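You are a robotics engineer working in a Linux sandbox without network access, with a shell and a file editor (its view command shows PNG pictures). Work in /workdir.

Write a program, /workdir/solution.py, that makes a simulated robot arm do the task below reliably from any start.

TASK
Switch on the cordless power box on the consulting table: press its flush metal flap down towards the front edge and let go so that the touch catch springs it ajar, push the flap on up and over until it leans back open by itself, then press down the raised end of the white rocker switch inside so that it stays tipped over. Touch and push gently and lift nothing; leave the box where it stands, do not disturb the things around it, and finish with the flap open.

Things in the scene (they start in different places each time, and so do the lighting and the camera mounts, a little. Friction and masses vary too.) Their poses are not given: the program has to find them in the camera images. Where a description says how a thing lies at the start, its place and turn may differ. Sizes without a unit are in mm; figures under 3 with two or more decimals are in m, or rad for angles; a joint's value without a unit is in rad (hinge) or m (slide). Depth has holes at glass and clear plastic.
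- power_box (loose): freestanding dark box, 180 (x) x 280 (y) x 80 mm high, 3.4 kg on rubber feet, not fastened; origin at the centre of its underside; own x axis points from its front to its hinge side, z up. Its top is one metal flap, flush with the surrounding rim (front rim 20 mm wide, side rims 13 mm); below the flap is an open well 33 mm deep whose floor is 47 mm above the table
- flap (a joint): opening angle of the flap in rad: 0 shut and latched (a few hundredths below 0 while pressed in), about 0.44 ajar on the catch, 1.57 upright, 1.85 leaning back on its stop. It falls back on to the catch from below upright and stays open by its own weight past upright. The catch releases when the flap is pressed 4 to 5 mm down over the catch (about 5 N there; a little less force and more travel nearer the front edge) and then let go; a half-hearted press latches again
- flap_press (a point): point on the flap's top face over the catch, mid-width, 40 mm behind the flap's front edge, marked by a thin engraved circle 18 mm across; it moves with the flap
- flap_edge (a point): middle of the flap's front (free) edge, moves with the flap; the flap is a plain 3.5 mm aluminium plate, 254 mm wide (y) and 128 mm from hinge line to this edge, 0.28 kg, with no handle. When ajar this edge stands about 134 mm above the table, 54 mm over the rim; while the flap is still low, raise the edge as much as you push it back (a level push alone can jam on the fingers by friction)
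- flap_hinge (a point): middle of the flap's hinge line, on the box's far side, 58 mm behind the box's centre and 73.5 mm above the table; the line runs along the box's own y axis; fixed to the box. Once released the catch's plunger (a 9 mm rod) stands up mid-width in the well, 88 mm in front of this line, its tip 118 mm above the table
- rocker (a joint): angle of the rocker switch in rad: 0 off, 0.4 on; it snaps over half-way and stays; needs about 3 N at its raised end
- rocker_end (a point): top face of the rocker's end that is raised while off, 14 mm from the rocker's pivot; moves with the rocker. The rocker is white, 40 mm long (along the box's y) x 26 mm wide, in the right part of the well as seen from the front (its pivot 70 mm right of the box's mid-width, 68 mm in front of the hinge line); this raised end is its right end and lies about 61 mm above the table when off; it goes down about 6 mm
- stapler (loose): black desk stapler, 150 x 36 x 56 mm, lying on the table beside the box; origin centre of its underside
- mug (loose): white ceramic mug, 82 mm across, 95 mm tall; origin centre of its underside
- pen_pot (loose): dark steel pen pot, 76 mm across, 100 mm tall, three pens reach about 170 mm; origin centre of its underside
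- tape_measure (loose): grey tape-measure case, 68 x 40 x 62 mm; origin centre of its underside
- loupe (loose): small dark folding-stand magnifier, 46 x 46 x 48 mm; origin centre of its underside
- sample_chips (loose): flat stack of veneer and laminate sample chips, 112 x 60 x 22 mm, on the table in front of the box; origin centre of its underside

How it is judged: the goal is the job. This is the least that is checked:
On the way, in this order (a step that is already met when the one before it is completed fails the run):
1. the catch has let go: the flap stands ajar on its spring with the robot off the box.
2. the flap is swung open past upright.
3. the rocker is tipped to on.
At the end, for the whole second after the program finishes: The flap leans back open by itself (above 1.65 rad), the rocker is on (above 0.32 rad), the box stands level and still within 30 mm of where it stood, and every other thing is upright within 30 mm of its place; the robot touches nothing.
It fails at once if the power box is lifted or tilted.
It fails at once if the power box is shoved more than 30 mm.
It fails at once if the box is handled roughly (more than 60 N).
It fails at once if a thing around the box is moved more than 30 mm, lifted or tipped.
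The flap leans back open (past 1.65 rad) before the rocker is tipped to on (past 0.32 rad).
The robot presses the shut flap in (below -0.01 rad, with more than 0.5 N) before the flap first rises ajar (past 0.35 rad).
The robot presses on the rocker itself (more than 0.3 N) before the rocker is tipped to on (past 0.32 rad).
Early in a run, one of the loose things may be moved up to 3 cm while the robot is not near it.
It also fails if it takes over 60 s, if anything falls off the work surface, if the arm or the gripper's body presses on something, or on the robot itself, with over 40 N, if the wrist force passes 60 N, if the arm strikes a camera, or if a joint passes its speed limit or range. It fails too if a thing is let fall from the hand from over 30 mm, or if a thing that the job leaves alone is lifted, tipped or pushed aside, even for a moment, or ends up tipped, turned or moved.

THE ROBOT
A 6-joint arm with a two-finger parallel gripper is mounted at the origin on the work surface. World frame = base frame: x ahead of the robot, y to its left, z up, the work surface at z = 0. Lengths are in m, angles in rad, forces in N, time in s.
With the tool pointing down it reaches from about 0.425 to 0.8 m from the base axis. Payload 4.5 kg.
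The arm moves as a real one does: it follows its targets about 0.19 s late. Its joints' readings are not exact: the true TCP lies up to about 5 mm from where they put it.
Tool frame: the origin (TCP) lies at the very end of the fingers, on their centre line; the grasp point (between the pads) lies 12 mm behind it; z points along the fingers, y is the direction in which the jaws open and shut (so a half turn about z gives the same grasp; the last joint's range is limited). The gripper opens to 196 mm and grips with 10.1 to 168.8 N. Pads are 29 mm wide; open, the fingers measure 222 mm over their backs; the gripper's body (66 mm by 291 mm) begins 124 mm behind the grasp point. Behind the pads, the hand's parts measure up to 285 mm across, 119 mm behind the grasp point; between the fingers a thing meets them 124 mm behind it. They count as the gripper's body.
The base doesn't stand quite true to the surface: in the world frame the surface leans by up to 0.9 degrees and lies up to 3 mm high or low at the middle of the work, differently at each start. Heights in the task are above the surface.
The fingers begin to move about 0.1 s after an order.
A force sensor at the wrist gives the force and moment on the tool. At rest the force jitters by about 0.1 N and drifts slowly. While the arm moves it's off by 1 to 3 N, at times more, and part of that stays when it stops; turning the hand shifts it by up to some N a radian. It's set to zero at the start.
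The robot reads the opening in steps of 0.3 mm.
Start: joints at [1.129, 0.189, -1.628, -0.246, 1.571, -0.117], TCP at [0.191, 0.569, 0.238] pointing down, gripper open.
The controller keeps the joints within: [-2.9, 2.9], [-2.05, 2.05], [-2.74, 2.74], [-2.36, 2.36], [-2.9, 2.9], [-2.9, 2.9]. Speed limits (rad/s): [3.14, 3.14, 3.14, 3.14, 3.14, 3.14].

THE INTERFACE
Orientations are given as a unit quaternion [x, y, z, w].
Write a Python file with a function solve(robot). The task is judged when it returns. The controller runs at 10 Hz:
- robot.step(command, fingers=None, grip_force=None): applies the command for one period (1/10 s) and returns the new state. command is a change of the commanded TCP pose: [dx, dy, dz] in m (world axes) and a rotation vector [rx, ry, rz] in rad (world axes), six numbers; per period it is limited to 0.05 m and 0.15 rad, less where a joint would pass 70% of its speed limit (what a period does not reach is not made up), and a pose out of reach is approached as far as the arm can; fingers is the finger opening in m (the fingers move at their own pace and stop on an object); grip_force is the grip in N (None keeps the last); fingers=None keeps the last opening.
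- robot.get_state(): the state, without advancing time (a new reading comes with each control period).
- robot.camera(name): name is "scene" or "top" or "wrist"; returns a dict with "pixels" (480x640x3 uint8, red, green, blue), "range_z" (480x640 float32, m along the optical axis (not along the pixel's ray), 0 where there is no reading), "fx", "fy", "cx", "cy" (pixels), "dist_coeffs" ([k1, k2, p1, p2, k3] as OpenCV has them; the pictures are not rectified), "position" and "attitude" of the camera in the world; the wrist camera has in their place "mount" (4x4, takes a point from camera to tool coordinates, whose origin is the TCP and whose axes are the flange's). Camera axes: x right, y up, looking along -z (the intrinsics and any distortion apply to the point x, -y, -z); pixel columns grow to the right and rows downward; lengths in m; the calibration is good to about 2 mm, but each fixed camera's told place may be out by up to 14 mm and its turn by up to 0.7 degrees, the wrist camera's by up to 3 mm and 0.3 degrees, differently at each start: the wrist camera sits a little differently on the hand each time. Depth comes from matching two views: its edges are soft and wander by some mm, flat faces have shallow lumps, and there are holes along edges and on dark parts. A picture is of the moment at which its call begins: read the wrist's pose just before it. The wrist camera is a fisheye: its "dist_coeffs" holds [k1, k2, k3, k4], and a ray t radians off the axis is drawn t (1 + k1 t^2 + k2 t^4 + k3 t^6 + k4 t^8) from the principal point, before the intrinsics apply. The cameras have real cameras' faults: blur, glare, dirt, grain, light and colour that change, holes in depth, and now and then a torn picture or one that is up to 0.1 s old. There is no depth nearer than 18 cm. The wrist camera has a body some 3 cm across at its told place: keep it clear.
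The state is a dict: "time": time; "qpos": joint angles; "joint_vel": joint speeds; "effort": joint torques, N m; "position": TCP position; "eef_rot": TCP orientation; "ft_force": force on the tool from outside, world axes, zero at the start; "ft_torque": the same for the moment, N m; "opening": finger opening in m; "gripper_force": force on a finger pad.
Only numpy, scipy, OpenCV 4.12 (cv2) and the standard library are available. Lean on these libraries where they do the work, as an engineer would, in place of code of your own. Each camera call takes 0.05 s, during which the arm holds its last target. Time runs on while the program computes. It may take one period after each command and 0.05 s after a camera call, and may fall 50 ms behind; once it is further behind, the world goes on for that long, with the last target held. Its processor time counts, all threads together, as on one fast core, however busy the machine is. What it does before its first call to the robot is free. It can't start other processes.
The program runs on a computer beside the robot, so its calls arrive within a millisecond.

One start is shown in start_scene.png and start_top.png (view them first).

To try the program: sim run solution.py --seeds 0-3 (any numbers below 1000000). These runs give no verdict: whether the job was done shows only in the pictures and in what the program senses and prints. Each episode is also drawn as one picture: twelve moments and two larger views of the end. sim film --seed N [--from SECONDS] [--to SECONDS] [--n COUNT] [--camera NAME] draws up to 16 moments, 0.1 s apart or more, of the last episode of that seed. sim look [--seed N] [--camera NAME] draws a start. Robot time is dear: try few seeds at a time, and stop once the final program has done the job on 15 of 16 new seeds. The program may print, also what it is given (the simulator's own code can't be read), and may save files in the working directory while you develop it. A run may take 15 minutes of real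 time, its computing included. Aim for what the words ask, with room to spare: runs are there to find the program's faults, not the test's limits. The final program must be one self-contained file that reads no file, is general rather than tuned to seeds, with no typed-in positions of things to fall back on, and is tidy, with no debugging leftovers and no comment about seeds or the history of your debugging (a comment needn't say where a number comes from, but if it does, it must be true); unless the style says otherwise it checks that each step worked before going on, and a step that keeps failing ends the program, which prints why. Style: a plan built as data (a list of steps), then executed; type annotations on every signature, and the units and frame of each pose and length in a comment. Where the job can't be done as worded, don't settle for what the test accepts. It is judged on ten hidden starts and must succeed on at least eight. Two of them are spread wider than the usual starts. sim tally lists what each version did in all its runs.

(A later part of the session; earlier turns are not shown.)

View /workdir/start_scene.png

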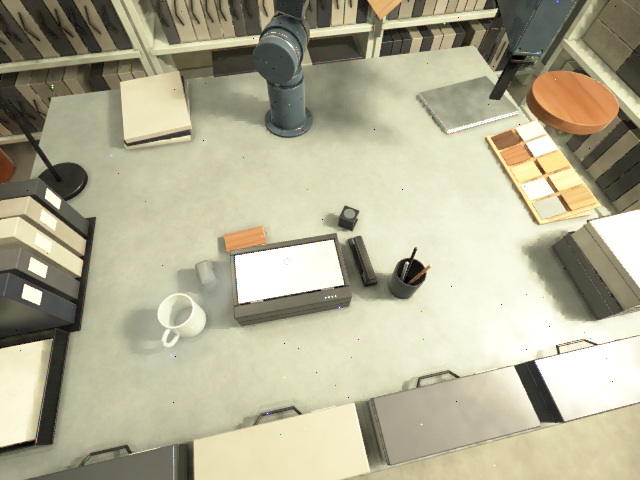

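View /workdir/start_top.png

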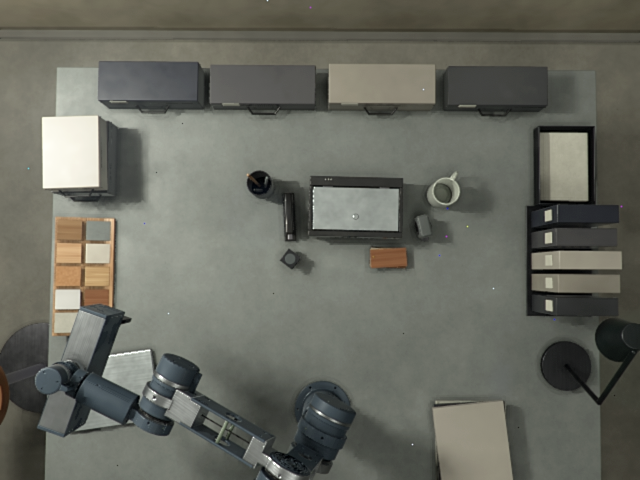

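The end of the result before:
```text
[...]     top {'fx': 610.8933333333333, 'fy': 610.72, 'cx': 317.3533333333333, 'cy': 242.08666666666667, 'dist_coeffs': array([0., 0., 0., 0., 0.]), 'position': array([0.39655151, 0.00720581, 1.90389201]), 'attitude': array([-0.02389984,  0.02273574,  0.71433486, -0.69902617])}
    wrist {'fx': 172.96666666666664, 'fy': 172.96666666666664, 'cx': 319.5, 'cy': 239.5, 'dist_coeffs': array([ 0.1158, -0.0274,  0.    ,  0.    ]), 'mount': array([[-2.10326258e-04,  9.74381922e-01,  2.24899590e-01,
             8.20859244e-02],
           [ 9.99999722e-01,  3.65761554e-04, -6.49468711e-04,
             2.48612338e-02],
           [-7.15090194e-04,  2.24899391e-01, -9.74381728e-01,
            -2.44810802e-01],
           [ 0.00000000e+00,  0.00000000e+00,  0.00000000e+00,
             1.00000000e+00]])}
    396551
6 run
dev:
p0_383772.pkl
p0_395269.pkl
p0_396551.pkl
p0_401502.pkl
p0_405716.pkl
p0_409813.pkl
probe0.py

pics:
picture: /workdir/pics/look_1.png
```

```bash
cd /workdir; cat > dev/v0.py <<'E'
import pickle,glob,numpy as np,cv2
from scipy.spatial.transform import Rotation as R
def cloud(c):
    h,w=c['range_z'].shape
    u,v=np.meshgrid(np.arange(w),np.arange(h))
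    K=np.array([[c['fx'],0,c['cx']],[0,c['fy'],c['cy']],[0,0,1]])
    p=cv2.undistortPoints(np.stack([u,v],-1).reshape(-1,1,2).astype(float),K,c['dist_coeffs']).reshape(h,w,2)
    z=c['range_z']
    P=np.stack([p[...,0]*z,-p[...,1]*z,-z],-1)
    return P@R.from_quat(c['attitude']).as_matrix().T+c['position']
rows=[]
for f in sorted(glob.glob('dev/p0_*.pkl')):
    d=pickle.load(open(f,'rb')); r=[]
    for n,sl in(('top',np.s_[130:310,200:480]),('scene',np.s_[180:360,150:430])):
        c=d[n];P=cloud(c)
        hm=cv2.applyColorMap(np.clip((P[...,2]+.02)/.14*255,0,255).astype(np.uint8),cv2.COLORMAP_JET); hm[c['range_z']==0]=0
        r+=[c['pixels'][sl][...,::-1],hm[sl]]
    rows.append(np.hstack(r))
cv2.imwrite('dev/o.png',cv2.resize(np.vstack(rows),None,fx=1.4,fy=1.4))
E
python3 dev/v0.py
```

View /workdir/dev/o.png

View /workdir/pics/look_1.png

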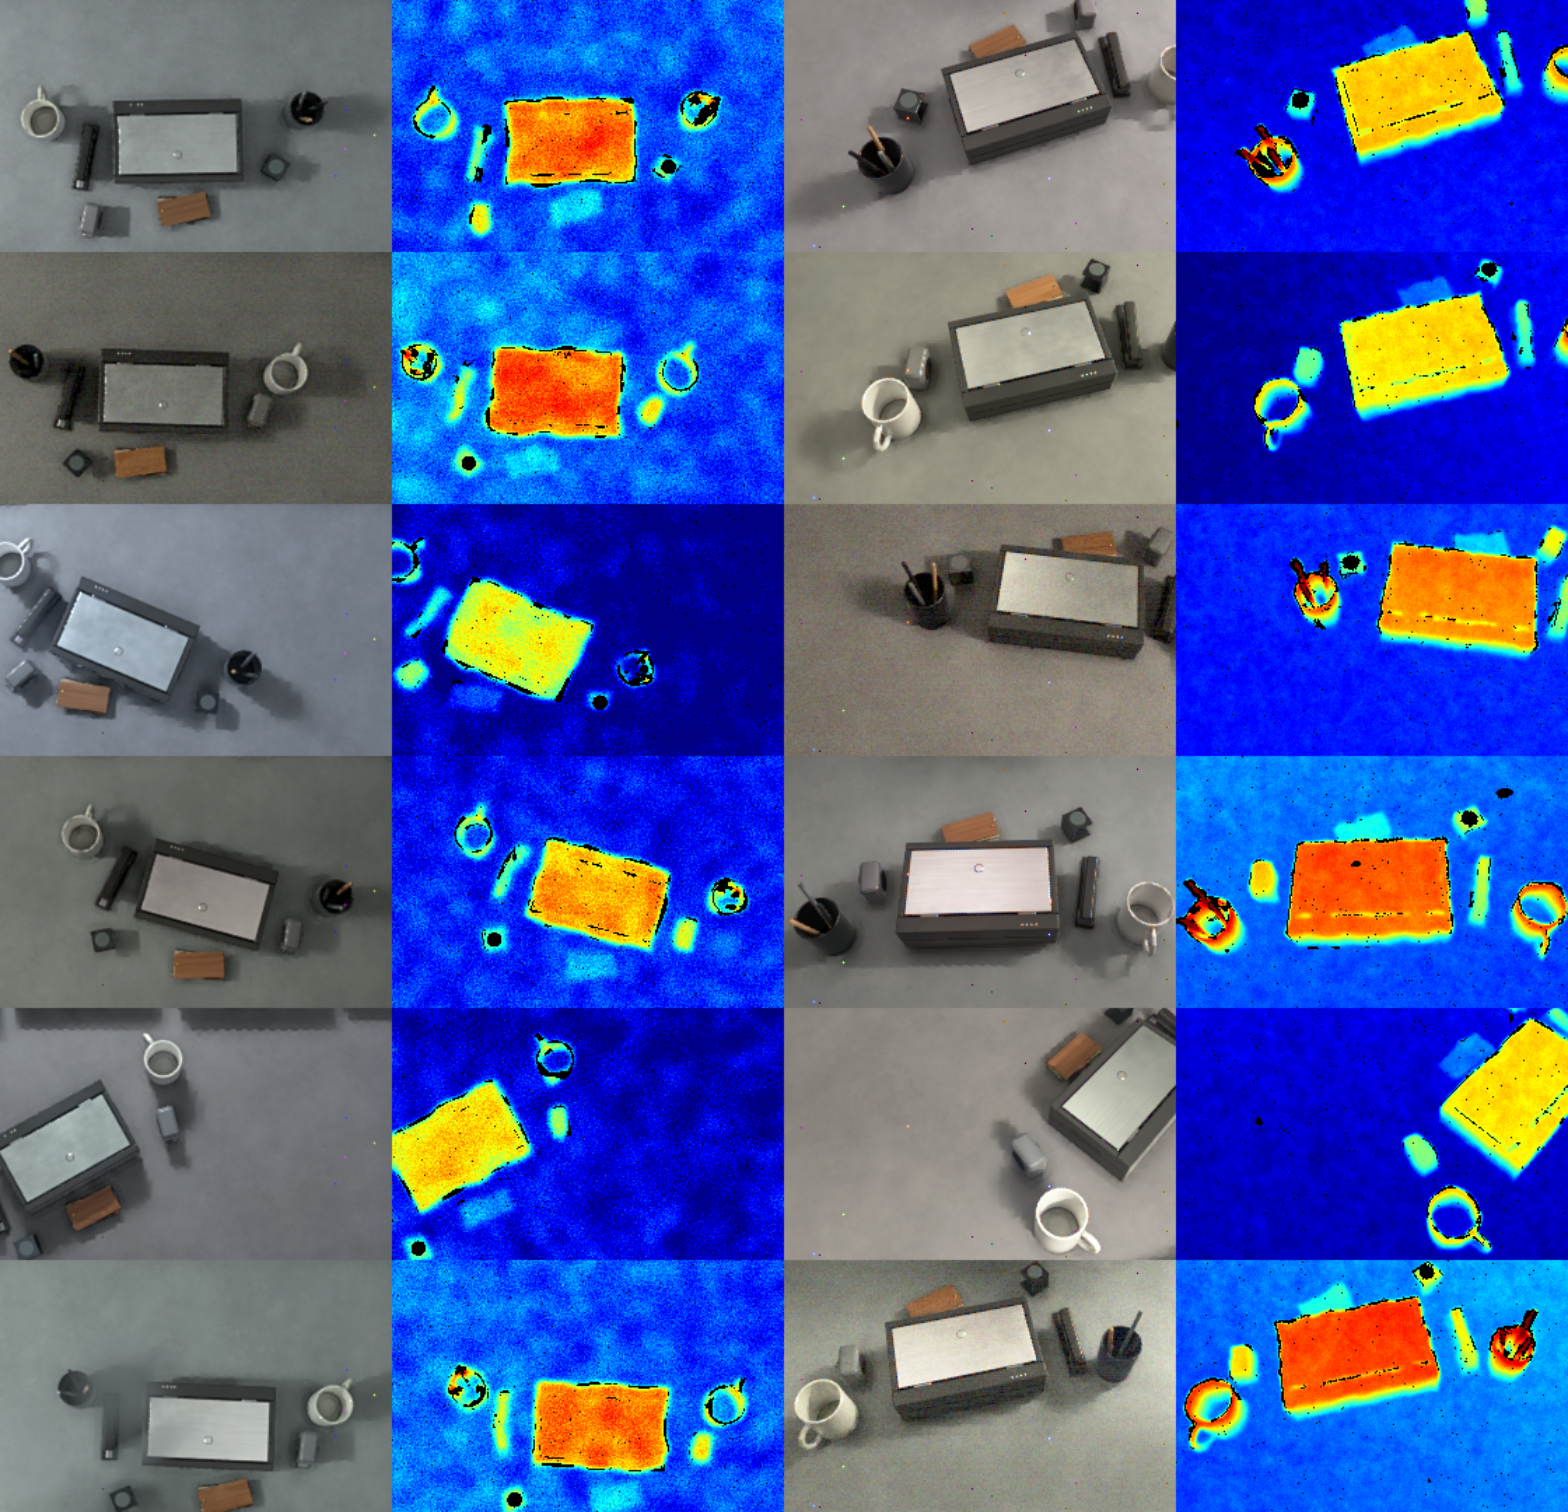

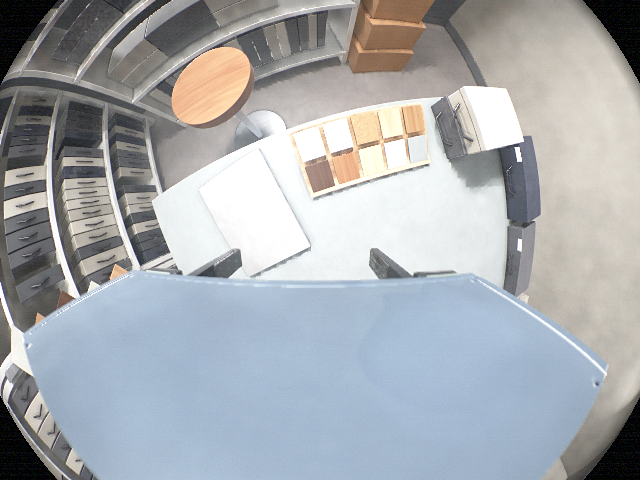

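```bash
cd /workdir; cat > dev/probe1.py <<'E'
import numpy as np, pickle, cv2
from scipy.spatial.transform import Rotation as R
def cloud(c):
    h,w=c['range_z'].shape
    u,v=np.meshgrid(np.arange(w),np.arange(h))
    K=np.array([[c['fx'],0,c['cx']],[0,c['fy'],c['cy']],[0,0,1]])
    p=cv2.undistortPoints(np.stack([u,v],-1).reshape(-1,1,2).astype(float),K,c['dist_coeffs']).reshape(h,w,2)
    z=c['range_z']
    P=np.stack([p[...,0]*z,-p[...,1]*z,-z],-1)
    return (P@R.from_quat(c['attitude']).as_matrix().T+c['position'])[z>0]
def coarse(c):
    P=cloud(c); r=np.hypot(P[:,0],P[:,1]); P=P[(r>.3)&(r<.92)&(P[:,0]>0.1)]
    A=np.c_[P[:,:2],np.ones(len(P))]; m=abs(P[:,2])<.05
    for t in (.02,.01,.008):
        k=np.linalg.lstsq(A[m],P[m,2],rcond=None)[0]; h=P[:,2]-A@k; m=abs(h)<t
    Q=P[(h>.065)&(h<.1)]
    g=np.zeros((250,500),np.uint8); g[(Q[:,0]/.004).astype(int),((Q[:,1]+1)/.004).astype(int)]=1
    g=cv2.morphologyEx(g,cv2.MORPH_CLOSE,np.ones((3,3)))
    g=cv2.morphologyEx(g,cv2.MORPH_OPEN,cv2.getStructuringElement(cv2.MORPH_ELLIPSE,(23,23)))
    best=None
    for ct in cv2.findContours(g,cv2.RETR_EXTERNAL,cv2.CHAIN_APPROX_NONE)[0]:
        xy=ct[:,0,::-1]*.004+[.002,-.998]
        (x,y),(a,b),ang=cv2.minAreaRect(xy.astype(np.float32)); ang=np.radians(ang)
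        if a>b: a,b=b,a; ang+=np.pi/2
        if np.cos(ang-np.arctan2(y,x))<0: ang+=np.pi
        ang=(ang+np.pi)%(2*np.pi)-np.pi
        e=abs(a-.18)+abs(b-.28); print('  cand',np.round([x,y,a,b,ang],3))
        if best is None or e<best[0]: best=(e,x,y,ang)
    return best[1:]
def solve(robot):
    log=[];pics={}
    s=robot.get_state(); cp=s['position'].copy(); cr=R.from_quat(s['eef_rot'])
    def snap(tag,names=('wrist',)):
        for n in names:
            s=robot.get_state(); pics[tag,n]=(s,robot.camera(n))
    snap('start',('top','scene'))
    a=coarse(pics['start','top'][1]); x,y,yaw=coarse(pics['start','scene'][1])
    B=R.from_euler('z',yaw); down=B*R.from_euler('x',np.pi)
    def W(*p): return B.apply(p)+[x,y,0]
    def step(p,r,f=None):
        nonlocal cp,cr
        s=robot.step(np.r_[p-cp,(r*cr.inv()).as_rotvec()],f); cp=p;cr=r; log.append((s,p.copy())); return s
    def move(p,r,T,f=None,w=5):
        p0,r0=cp,cr;n=int(T*10);rv=(r*r0.inv()).as_rotvec()
        for i in range(1,n+1):
            u=i/n;u=u*u*(3-2*u); step(p0+(p-p0)*u,R.from_rotvec(rv*u)*r0,f)
        for i in range(w): step(cp,cr)
    move(W(-.06,0,.24),down,3)
    snap('h_open',('wrist','scene'))
    move(W(-.06,0,.17),down,1,0.0,12)
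    snap('h_shut',('wrist','scene'))
    move(W(-.04,0,.105),down,1)
    f0=robot.get_state()['ft_force']
    for i in range(100):
        s=step(cp-[0,0,.0005],cr); f=s['ft_force']-f0
        if i>20: print(i,np.round(cp[2]*1e3,1),np.round(s['position'][2]*1e3,2),np.round(f,2))
        if f[2]>9: break
    for i in range(22):
        s=step(cp+[0,0,0 if i<3 else .001 if i<12 else .005],cr); f=s['ft_force']-f0
        print(i,np.round(cp[2]*1e3,1),np.round(s['position'][2]*1e3,2),np.round(f,2))
    move(W(-.06,0,.19),down,1)
    snap('ajar',('wrist','scene','top'))
    pickle.dump((log,pics,(x,y,yaw)),open(f'/workdir/dev/p1_{int(x*1e4)}.pkl','wb')); print(int(x*1e4))
E
sim run dev/probe1.py --seeds 0-1
```

```text
seed 0: ran (18.46 s, 0.11 s of it while the program computed)
  peaks (forces smoothed over 0.04 s; joint_speed as a share of its limit): {'wrist_N': 39.41, 'joint_speed': 0.29}
  printed:
      cand [ 0.509 -0.089  0.173  0.262 -0.038]
      cand [ 0.498 -0.09   0.189  0.28  -0.031]
    21 94.0 95.68 [-0.35 -0.44  0.3 ]
    22 93.5 95.18 [-0.37 -0.31  0.33]
    23 93.0 94.68 [-0.4  -0.33  0.3 ]
    24 92.5 94.18 [-0.44 -0.16  0.48]
    25 92.0 93.68 [-0.32 -0.08  0.25]
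    26 91.5 93.18 [-0.21 -0.44  0.22]
    27 91.0 92.68 [-0.43 -0.09  0.41]
    28 90.5 92.18 [-0.17 -0.04  0.39]
    29 90.0 91.68 [-0.25 -0.22  0.24]
    30 89.5 91.18 [-0.17 -0.17  0.36]
    31 89.0 90.68 [-0.31 -0.17  0.52]
    32 88.5 90.18 [ 0.07 -0.03  0.43]
    33 88.0 89.68 [-0.17  0.01  0.22]
    34 87.5 89.18 [-0.42 -0.09  0.11]
    35 87.0 88.68 [-0.37  0.12 -0.02]
    36 86.5 88.18 [-0.55 -0.13 -0.02]
    37 86.0 87.68 [-0.32 -0.29 -0.04]
    38 85.5 87.18 [-0.4   0.   -0.19]
    39 85.0 86.68 [-0.57 -0.03  0.1 ]
    40 84.5 86.18 [-0.35  0.01  0.26]
    41 84.0 85.68 [-0.25 -0.02  0.09]
    42 83.5 85.2 [-1.11  0.2   1.66]
    43 83.0 84.71 [-2.09  0.16  2.36]
    44 82.5 84.21 [-3.04  0.47  3.64]
    45 82.0 83.69 [-3.58  0.45  3.88]
    46 81.5 83.17 [-3.82  0.62  3.87]
    47 81.0 82.64 [-4.23  0.75  3.81]
    48 80.5 82.13 [-4.04  0.94  3.89]
    49 80.0 81.61 [-4.25  0.8   4.08]
    50 79.5 81.12 [-4.1   0.76  4.19]
    51 79.0 80.65 [-4.57  1.53  5.13]
    52 78.5 80.16 [-4.92  1.02  4.88]
    53 78.0 79.66 [-4.7   0.86  5.13]
    54 77.5 79.15 [-4.82  1.28  4.95]
    55 77.0 78.65 [-4.87  1.08  5.12]
    56 76.5 78.26 [-10.88   2.78  13.28]
    0 76.5 78.11 [-19.87   4.45  24.63]
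    1 76.5 78.05 [-23.34   5.8   29.16]
    2 76.5 78.03 [-24.39   6.18  30.6 ]
    3 77.5 78.03 [-24.56   6.03  30.83]
    4 78.5 78.04 [-21.5    5.03  29.38]
    5 79.5 78.29 [-7.66  1.09 11.46]
    6 80.5 78.79 [-2.54 -0.21  4.85]
    7 81.5 79.74 [-2.06 -0.32  4.67]
    8 82.5 80.94 [-1.96 -0.5   4.6 ]
    9 83.5 82.15 [-2.16 -0.39  4.42]
    10 84.5 83.31 [-1.81 -0.54  4.23]
    11 85.5 84.42 [-1.38 -0.3   4.27]
    12 90.5 85.7 [ 0.46 -0.78  2.58]
    13 95.5 88.69 [ 1.85 -0.72  2.01]
    14 100.5 92.95 [ 2.47 -0.25  2.5 ]
    15 105.5 97.52 [ 1.64 -0.67  1.43]
    16 110.5 102.32 [ 1.38 -0.38  1.46]
    17 115.5 107.22 [1.44 0.12 1.65]
    18 120.5 112.16 [ 1.29 -0.41  1.36]
    19 125.5 117.07 [ 0.58 -0.23  0.77]
    20 130.5 122.06 [ 0.65 -0.45  1.24]
    21 135.5 127.07 [ 0.4  -0.26  0.75]
    4981
seed 1: ran (18.75 s, 0.1 s of it while the program computed)
  peaks (forces smoothed over 0.04 s; joint_speed as a share of its limit): {'wrist_N': 30.04, 'joint_speed': 0.15}
  printed:
      cand [0.57  0.254 0.178 0.269 0.519]
      cand [0.581 0.232 0.182 0.288 0.464]
    21 94.0 95.68 [-0.05 -0.03  0.39]
    22 93.5 95.18 [-0.04 -0.01  0.04]
    23 93.0 94.68 [ 0.07  0.08 -0.16]
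    24 92.5 94.18 [ 0.1   0.06 -0.16]
    25 92.0 93.68 [ 0.36 -0.1   0.22]
    26 91.5 93.18 [ 0.35 -0.16 -0.05]
    27 91.0 92.68 [ 0.33  0.06 -0.07]
    28 90.5 92.18 [0.34 0.03 0.08]
    29 90.0 91.68 [ 0.6   0.01 -0.08]
    30 89.5 91.18 [0.32 0.05 0.08]
    31 89.0 90.67 [ 0.23  0.06 -0.08]
    32 88.5 90.18 [0.58 0.08 0.15]
    33 88.0 89.68 [ 0.45 -0.19 -0.12]
    34 87.5 89.18 [ 0.43  0.09 -0.01]
    35 87.0 88.68 [ 0.54  0.05 -0.07]
    36 86.5 88.18 [ 0.31  0.02 -0.29]
    37 86.0 87.68 [ 0.57 -0.05 -0.16]
    38 85.5 87.18 [ 0.47 -0.11 -0.19]
    39 85.0 86.68 [ 0.36  0.07 -0.12]
    40 84.5 86.18 [ 0.3  -0.26 -0.3 ]
    41 84.0 85.68 [ 0.33 -0.15 -0.3 ]
    42 83.5 85.18 [ 0.3  -0.03 -0.09]
    43 83.0 84.68 [ 0.58 -0.56 -0.43]
    44 82.5 84.18 [ 0.49 -0.12 -0.41]
    45 82.0 83.68 [ 0.37 -0.03 -0.29]
    46 81.5 83.22 [-0.43 -0.25  1.39]
    47 81.0 82.74 [-1.41 -1.12  2.41]
    48 80.5 82.24 [-2.33 -1.14  3.27]
    49 80.0 81.69 [-2.83 -1.56  3.77]
    50 79.5 81.17 [-3.39 -1.52  4.44]
    51 79.0 80.7 [-3.52 -1.42  4.44]
    52 78.5 80.18 [-3.48 -1.43  4.33]
    53 78.0 79.67 [-3.5  -1.83  4.36]
    54 77.5 79.16 [-3.77 -1.68  4.3 ]
    55 77.0 78.71 [-4.72 -2.07  5.49]
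    56 76.5 78.22 [-4.67 -1.68  5.58]
    57 76.0 77.71 [-4.65 -2.1   5.56]
    58 75.5 77.2 [-4.79 -1.97  5.63]
    59 75.0 76.82 [-9.29 -3.53 11.75]
    0 75.0 76.72 [-15.47  -5.37  18.95]
    1 75.0 76.69 [-17.55  -6.04  21.69]
    2 75.0 76.68 [-18.29  -6.23  22.42]
    3 76.0 76.67 [-18.28  -6.35  22.6 ]
    4 77.0 76.67 [-17.55  -5.98  23.12]
    5 78.0 76.8 [-7.77 -3.13 12.86]
    6 79.0 77.1 [-0.93 -0.98  4.64]
    7 80.0 77.93 [-0.97 -0.86  4.58]
    8 81.0 79.15 [-0.86 -0.34  3.88]
    9 82.0 80.48 [-0.25 -0.19  3.96]
    10 83.0 81.74 [0.83 0.38 3.35]
    11 84.0 82.89 [1.22 0.81 2.89]
    12 89.0 84.22 [2.73 1.21 1.96]
    13 94.0 87.1 [2.97 0.58 2.1 ]
    14 99.0 91.19 [2.14 0.16 1.91]
    15 104.0 95.86 [2.17 0.6  0.83]
    16 109.0 100.73 [1.64 1.31 0.65]
    17 114.0 105.65 [2.23 0.85 1.02]
    18 119.0 110.61 [1.96 0.62 0.51]
    19 124.0 115.59 [1.21 0.41 0.26]
    20 129.0 120.58 [ 1.08  0.14 -0.13]
    21 134.0 125.58 [ 1.22  0.59 -0.39]
    5808
seed 0 drawn, picture: /workdir/pics/film_8_0.png
seed 1 drawn, picture: /workdir/pics/film_8_1.png
2 run
```

```bash
cd /workdir; cat > dev/v1.py <<'E'
import pickle,glob,numpy as np,cv2
rows=[]
for f in sorted(glob.glob('dev/p1_*.pkl')):
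    log,pics,b=pickle.load(open(f,'rb'))
    rows.append(np.hstack([pics[t,'wrist'][1]['pixels'][100:330,180:460,::-1] for t in('h_open','h_shut','ajar')]))
    rows.append(np.hstack([cv2.applyColorMap(np.clip((pics[t,'wrist'][1]['range_z'][100:330,180:460]-.2)/.3*255,0,255).astype(np.uint8),cv2.COLORMAP_JET) for t in('h_open','h_shut','ajar')]))
cv2.imwrite('dev/o.png',cv2.resize(np.vstack(rows),None,fx=2,fy=2,interpolation=cv2.INTER_CUBIC))
E
python3 dev/v1.py
```

View /workdir/dev/o.png

View /workdir/pics/film_8_0.png

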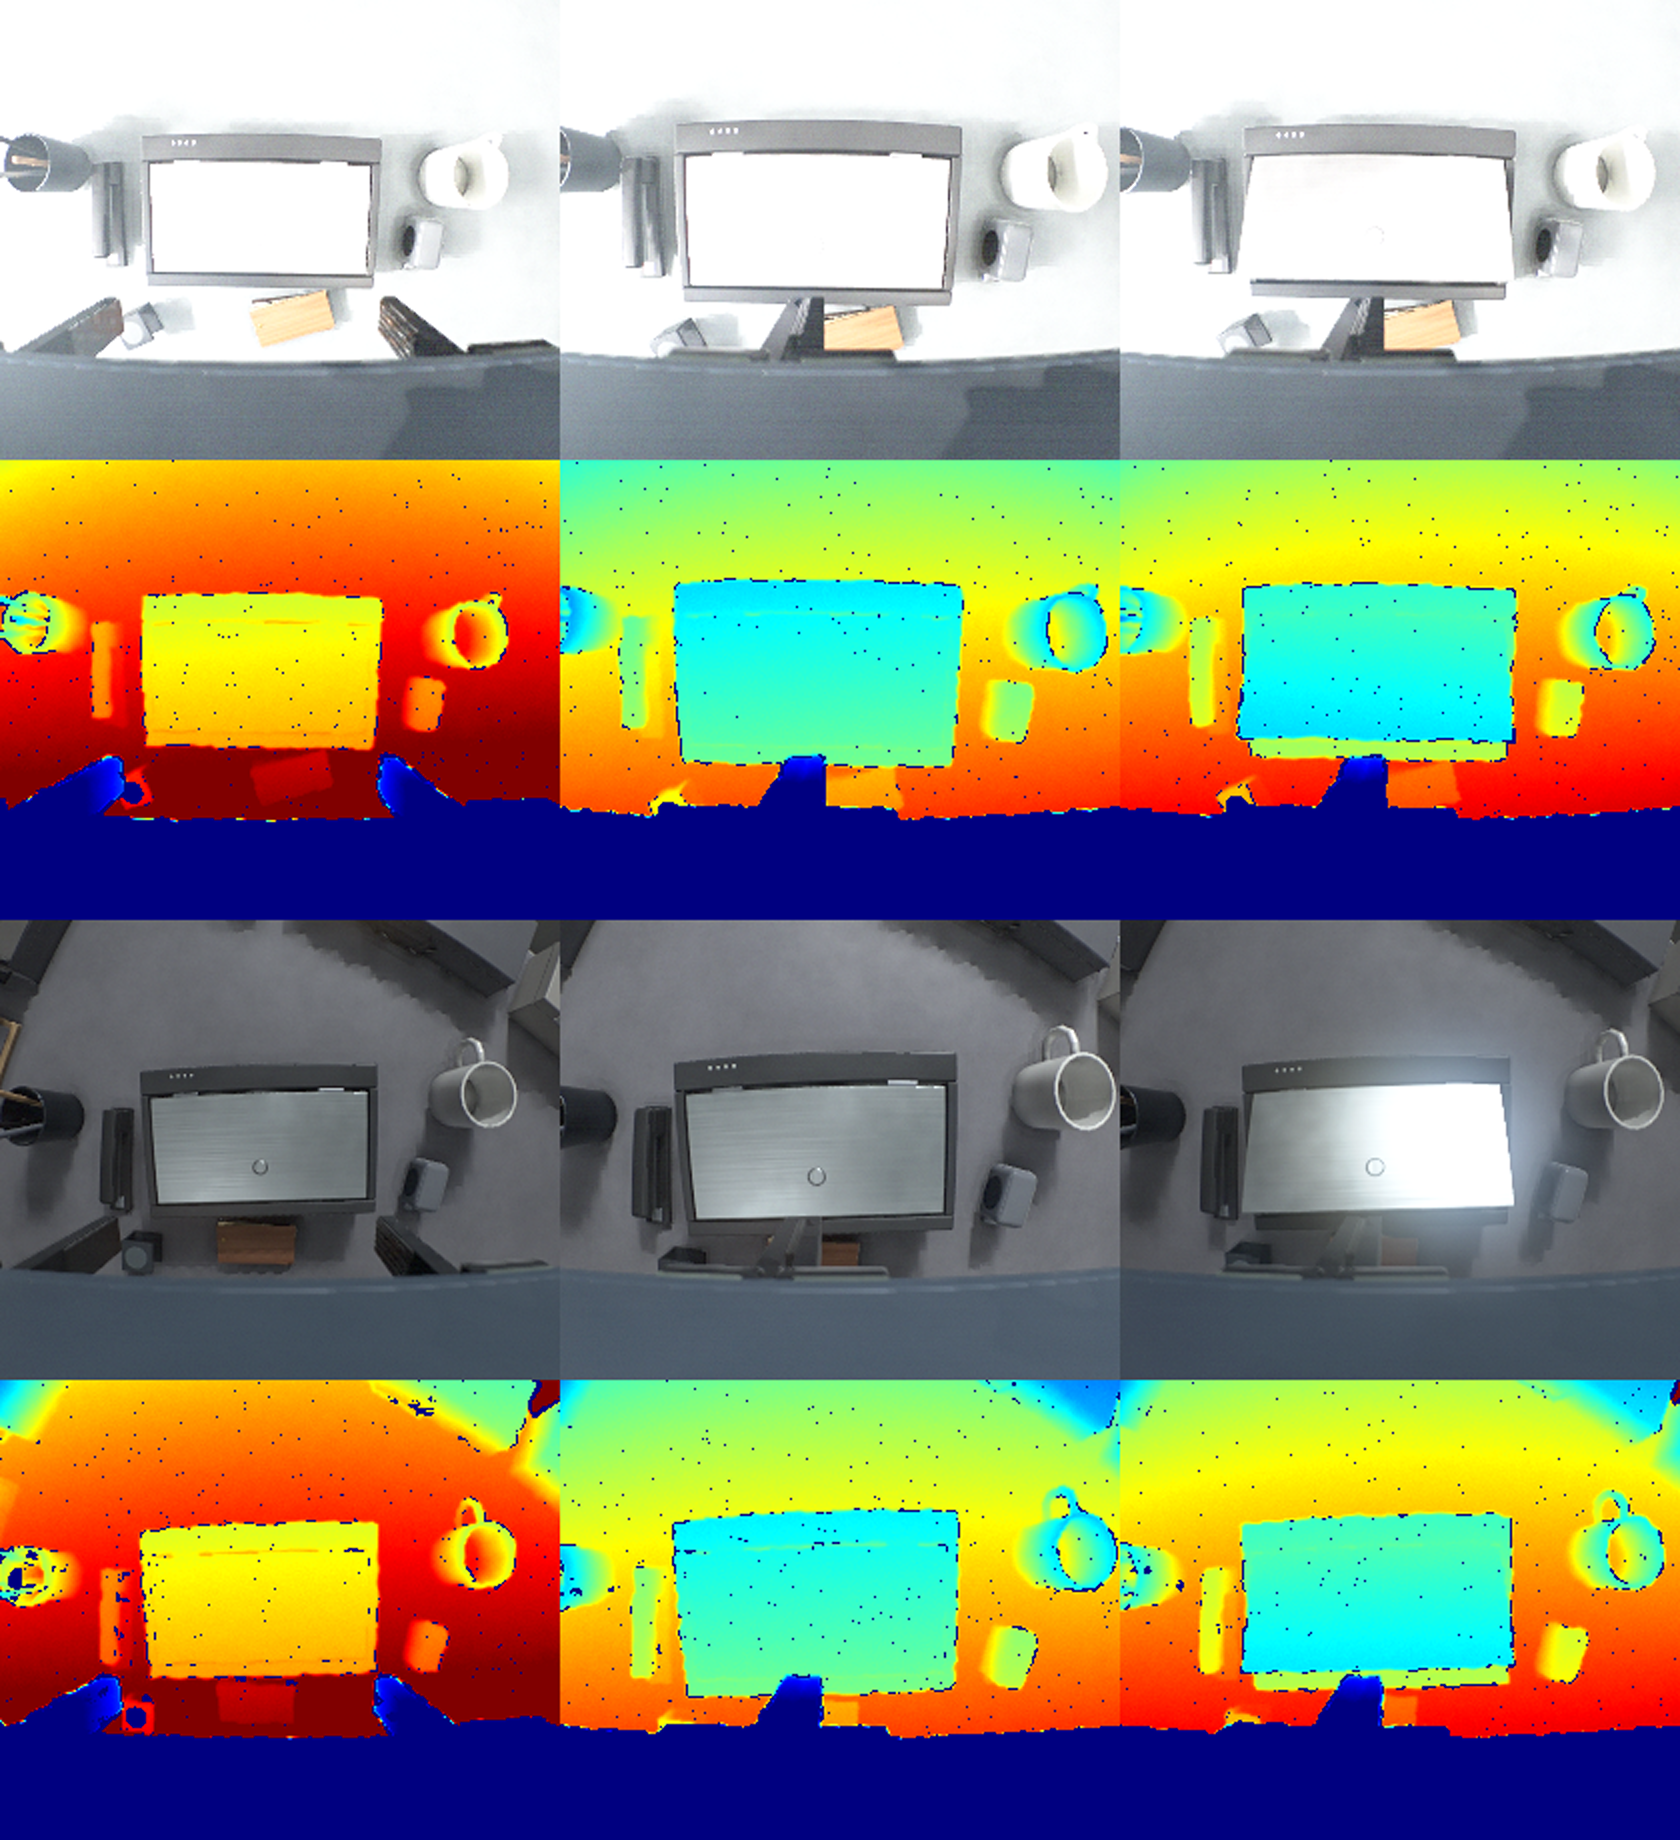

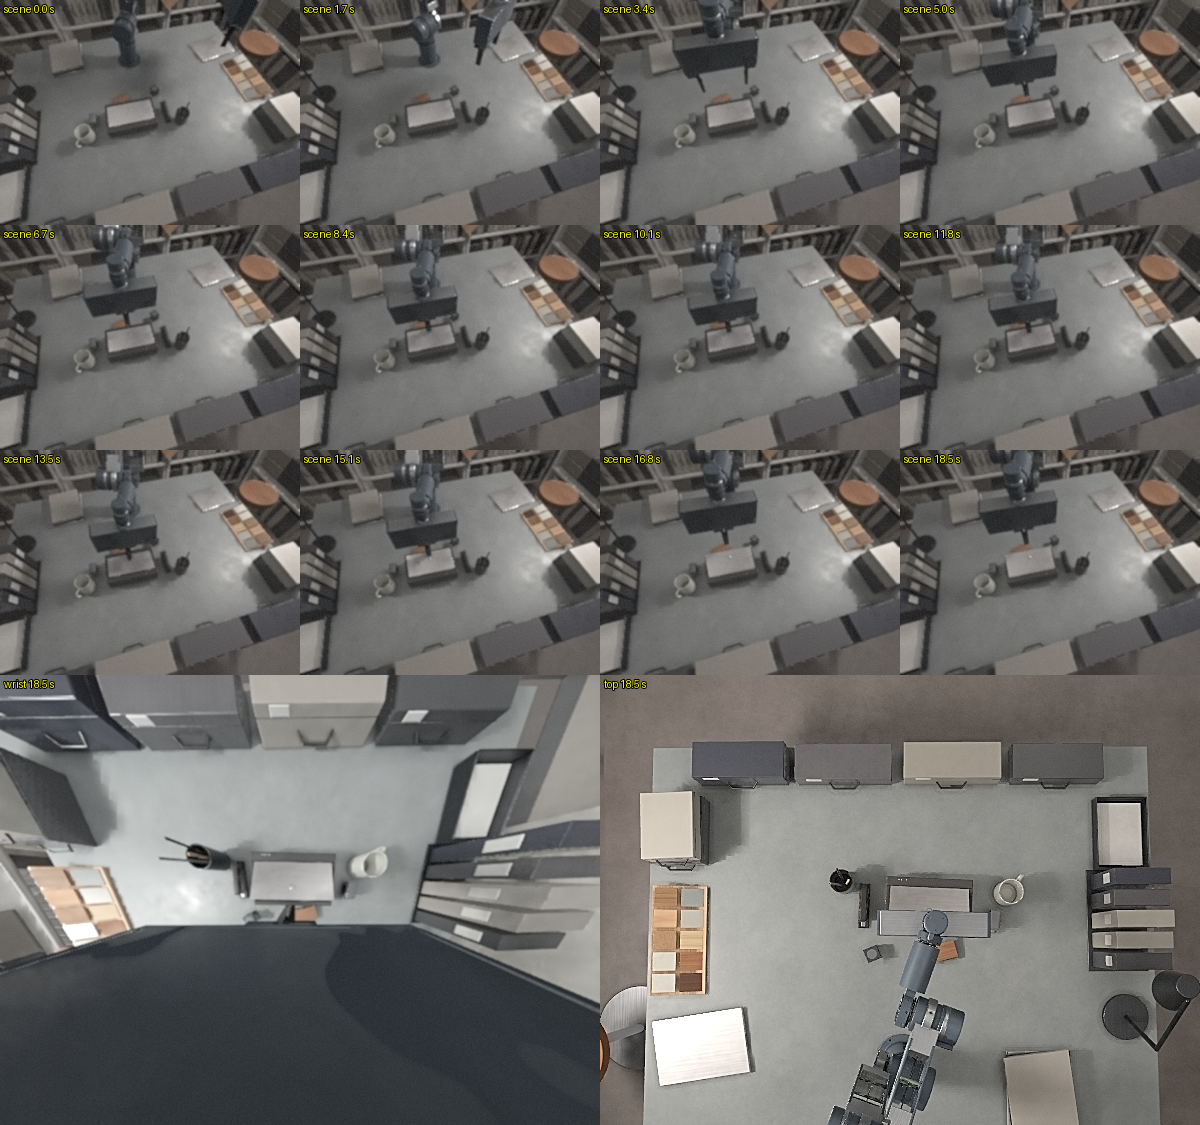

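```bash
cd /workdir; cat > dev/kin.py <<'E'
import pickle,glob,numpy as np,cv2
from scipy.spatial.transform import Rotation as R
from scipy.optimize import least_squares
np.set_printoptions(precision=4,suppress=True,linewidth=150)
Q=[];P=[];O=[]
for f in sorted(glob.glob('dev/p1_*.pkl')):
    log,pics,b=pickle.load(open(f,'rb'))
    for s,c in log: Q.append(s['qpos']);P.append(s['position']);O.append(s['eef_rot'])
    for i in (0,15,34,55,70,120): print(log[i][0]['qpos'],log[i][0]['position'],log[i][1],log[i][0]['opening'],log[i][0]['gripper_force'], log[i][0]['ft_force'])
Q,P=np.array(Q),np.array(P)
c,s=np.cos(Q[:,0]),np.sin(Q[:,0])
r=c*P[:,0]+s*P[:,1]; l=-s*P[:,0]+c*P[:,1]
print('lat',l.mean(),l.std())
a1=Q[:,1];a2=Q[:,1]-Q[:,2]
A=np.c_[np.r_[np.sin(a1),np.cos(a1)],np.r_[np.cos(a1),-np.sin(a1)],np.r_[np.sin(a2),np.cos(a2)],np.r_[np.cos(a2),-np.sin(a2)],np.r_[r*0+1,r*0],np.r_[r*0,r*0+1]]
k,res,_,_=np.linalg.lstsq(A,np.r_[r,P[:,2]],rcond=None);print(k,res)
def wcloud(s,c):
    h,w=c['range_z'].shape
    u,v=np.meshgrid(np.arange(w),np.arange(h))
    K=np.array([[c['fx'],0,c['cx']],[0,c['fy'],c['cy']],[0,0,1]])
    p=cv2.fisheye.undistortPoints(np.stack([u,v],-1).reshape(-1,1,2).astype(float),K,c['dist_coeffs']).reshape(h,w,2)
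    z=c['range_z']
    P=np.stack([p[...,0]*z,-p[...,1]*z,-z],-1)
    return (P@c['mount'][:3,:3].T+c['mount'][:3,3])[z>0]
ims=[]
for f in sorted(glob.glob('dev/p1_*.pkl')):
  log,pics,b=pickle.load(open(f,'rb'))
  row=[]
  for t in('h_open','h_shut'):
    T=wcloud(*pics[t,'wrist']); T=T[(T[:,2]<.02)&(abs(T[:,1])<.14)&(abs(T[:,0])<.05)]
    im=np.full((400,1120//2+200,3),255,np.uint8)
    for p in T:
        cv2.circle(im,(int(280+p[1]*2000),int(300+p[2]*2000)),1,(0,0,0),-1); cv2.circle(im,(int(660+p[0]*2000),int(300+p[2]*2000)),1,(255,0,0),-1)
    cv2.line(im,(0,300),(760,300),(0,0,255));cv2.line(im,(280,0),(280,400),(0,0,255));cv2.line(im,(660,0),(660,400),(0,0,255))
    row.append(im)
    if t=='h_shut':
        for z in np.arange(-.06,.01,.01):
            m=T[(T[:,2]>z)&(T[:,2]<z+.01)]
            if len(m): print(round(z,3),np.percentile(m[:,1],[2,98]),np.median(m[:,0]))
  ims.append(np.hstack(row))
cv2.imwrite('dev/o.png',np.vstack(ims))
a=[cv2.resize(pics[t,'scene'][1]['pixels'][20:300,330:610,::-1],None,fx=2.5,fy=2.5,interpolation=cv2.INTER_CUBIC) for t in('h_open','h_shut')]
cv2.imwrite('dev/o2.png',np.hstack(a))
E
python3 dev/kin.py
```

View /workdir/dev/o.png

View /workdir/dev/o2.png

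```text
[ 1.129   0.1893 -1.6288 -0.2456  1.5708 -0.117 ] [0.1913 0.5682 0.2377] [0.1921 0.5661 0.2377] 0.19639199999999998 0.0 [0.1375 0.1036 0.1308]
[ 0.5431 -0.3529 -2.1113 -0.1902  1.5708 -0.1146] [0.3073 0.2673 0.2404] [0.3271 0.2074 0.239 ] 0.19639199999999998 0.0 [ 2.528  -0.7966 -0.7831]
[-0.3544 -0.2323 -2.0314 -0.23    1.571  -0.3235] [ 0.4383 -0.0874  0.2408] [ 0.4382 -0.0879  0.24  ] 0.19639199999999998 0.0 [ 4.2842 -4.8763 -0.3363]
[-0.3547 -0.1548 -2.2145 -0.4906  1.5711 -0.3234] [ 0.4384 -0.0876  0.1708] [ 0.4382 -0.0879  0.17  ] 0.000588 0.0 [ 4.5098 -4.9909 -0.1181]
[-0.341   0.0329 -2.3023 -0.7662  1.5711 -0.3098] [ 0.4584 -0.0882  0.106 ] [ 0.4582 -0.0886  0.105 ] 0.000588 0.0 [ 4.7582 -4.9418 -0.2885]
[-0.3409  0.0965 -2.3435 -0.8706  1.5711 -0.3097] [ 0.4583 -0.0882  0.0821] [ 0.4582 -0.0886  0.0805] 0.000588 1.941476208739914 [ 0.858  -4.0797  3.7214]
[ 1.129   0.1893 -1.6288 -0.2456  1.5708 -0.117 ] [0.1913 0.5682 0.2377] [0.1923 0.5671 0.2377] 0.19639199999999998 0.0 [-0.122  -0.1015 -0.0138]
[ 0.7272  0.0045 -1.8312 -0.2659  1.5708 -0.1585] [0.3465 0.4021 0.2397] [0.376  0.3688 0.239 ] 0.19639199999999998 0.0 [-2.0365  0.4219  0.8839]
[ 0.2484  0.0971 -1.7295 -0.2575  1.5708 -0.2154] [0.5273 0.206  0.2408] [0.5271 0.2056 0.24  ] 0.19639199999999998 0.0 [-2.8467 -0.3887 -0.1504]
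[ 0.2482  0.1671 -1.89   -0.4879  1.571  -0.2154] [0.5273 0.206  0.1708] [0.5271 0.2056 0.17  ] 0.000588 0.0 [-2.7753 -0.5554  0.4084]
[ 0.2555  0.3164 -1.9398 -0.6873  1.571  -0.2081] [0.5453 0.2149 0.1061] [0.545  0.2145 0.105 ] 0.000588 0.0 [-3.1194 -0.6087  0.2961]
[ 0.2556  0.3618 -1.9722 -0.7649  1.5709 -0.2081] [0.5452 0.2149 0.0822] [0.545  0.2145 0.0805] 0.000588 1.5399890975095332 [-5.36   -1.7729  3.4794]
lat 0.07011782854876072 5.191051102914629e-05
[ 0.3735  0.0003  0.3102 -0.0002  0.2249 -0.0527] [0.]
-0.06 [-0.0112  0.014 ] 0.012809263206027557
-0.05 [-0.0642  0.0142] 0.012757115509648906
-0.04 [-0.0106  0.0163] 0.012393243885475622
-0.03 [-0.0154  0.0298] 0.012346929913327996
-0.02 [-0.0392  0.0118] 0.012496373210529946
-0.01 [-0.0715  0.0556] 0.012320696047127336
0.0 [-0.0116  0.0107] 0.010411567976436095
-0.06 [-0.0194  0.0124] 0.013548338987319691
-0.05 [-0.0182  0.0121] 0.013553158734333659
-0.04 [-0.0157  0.0115] 0.01354018074143911
-0.03 [-0.0583  0.0256] 0.013272143453391463
-0.02 [-0.0181  0.0228] 0.013166854710268044
-0.01 [-0.02   0.011] 0.011797183866872382
0.0 [-0.0532  0.0354] 0.00961286268817358
```

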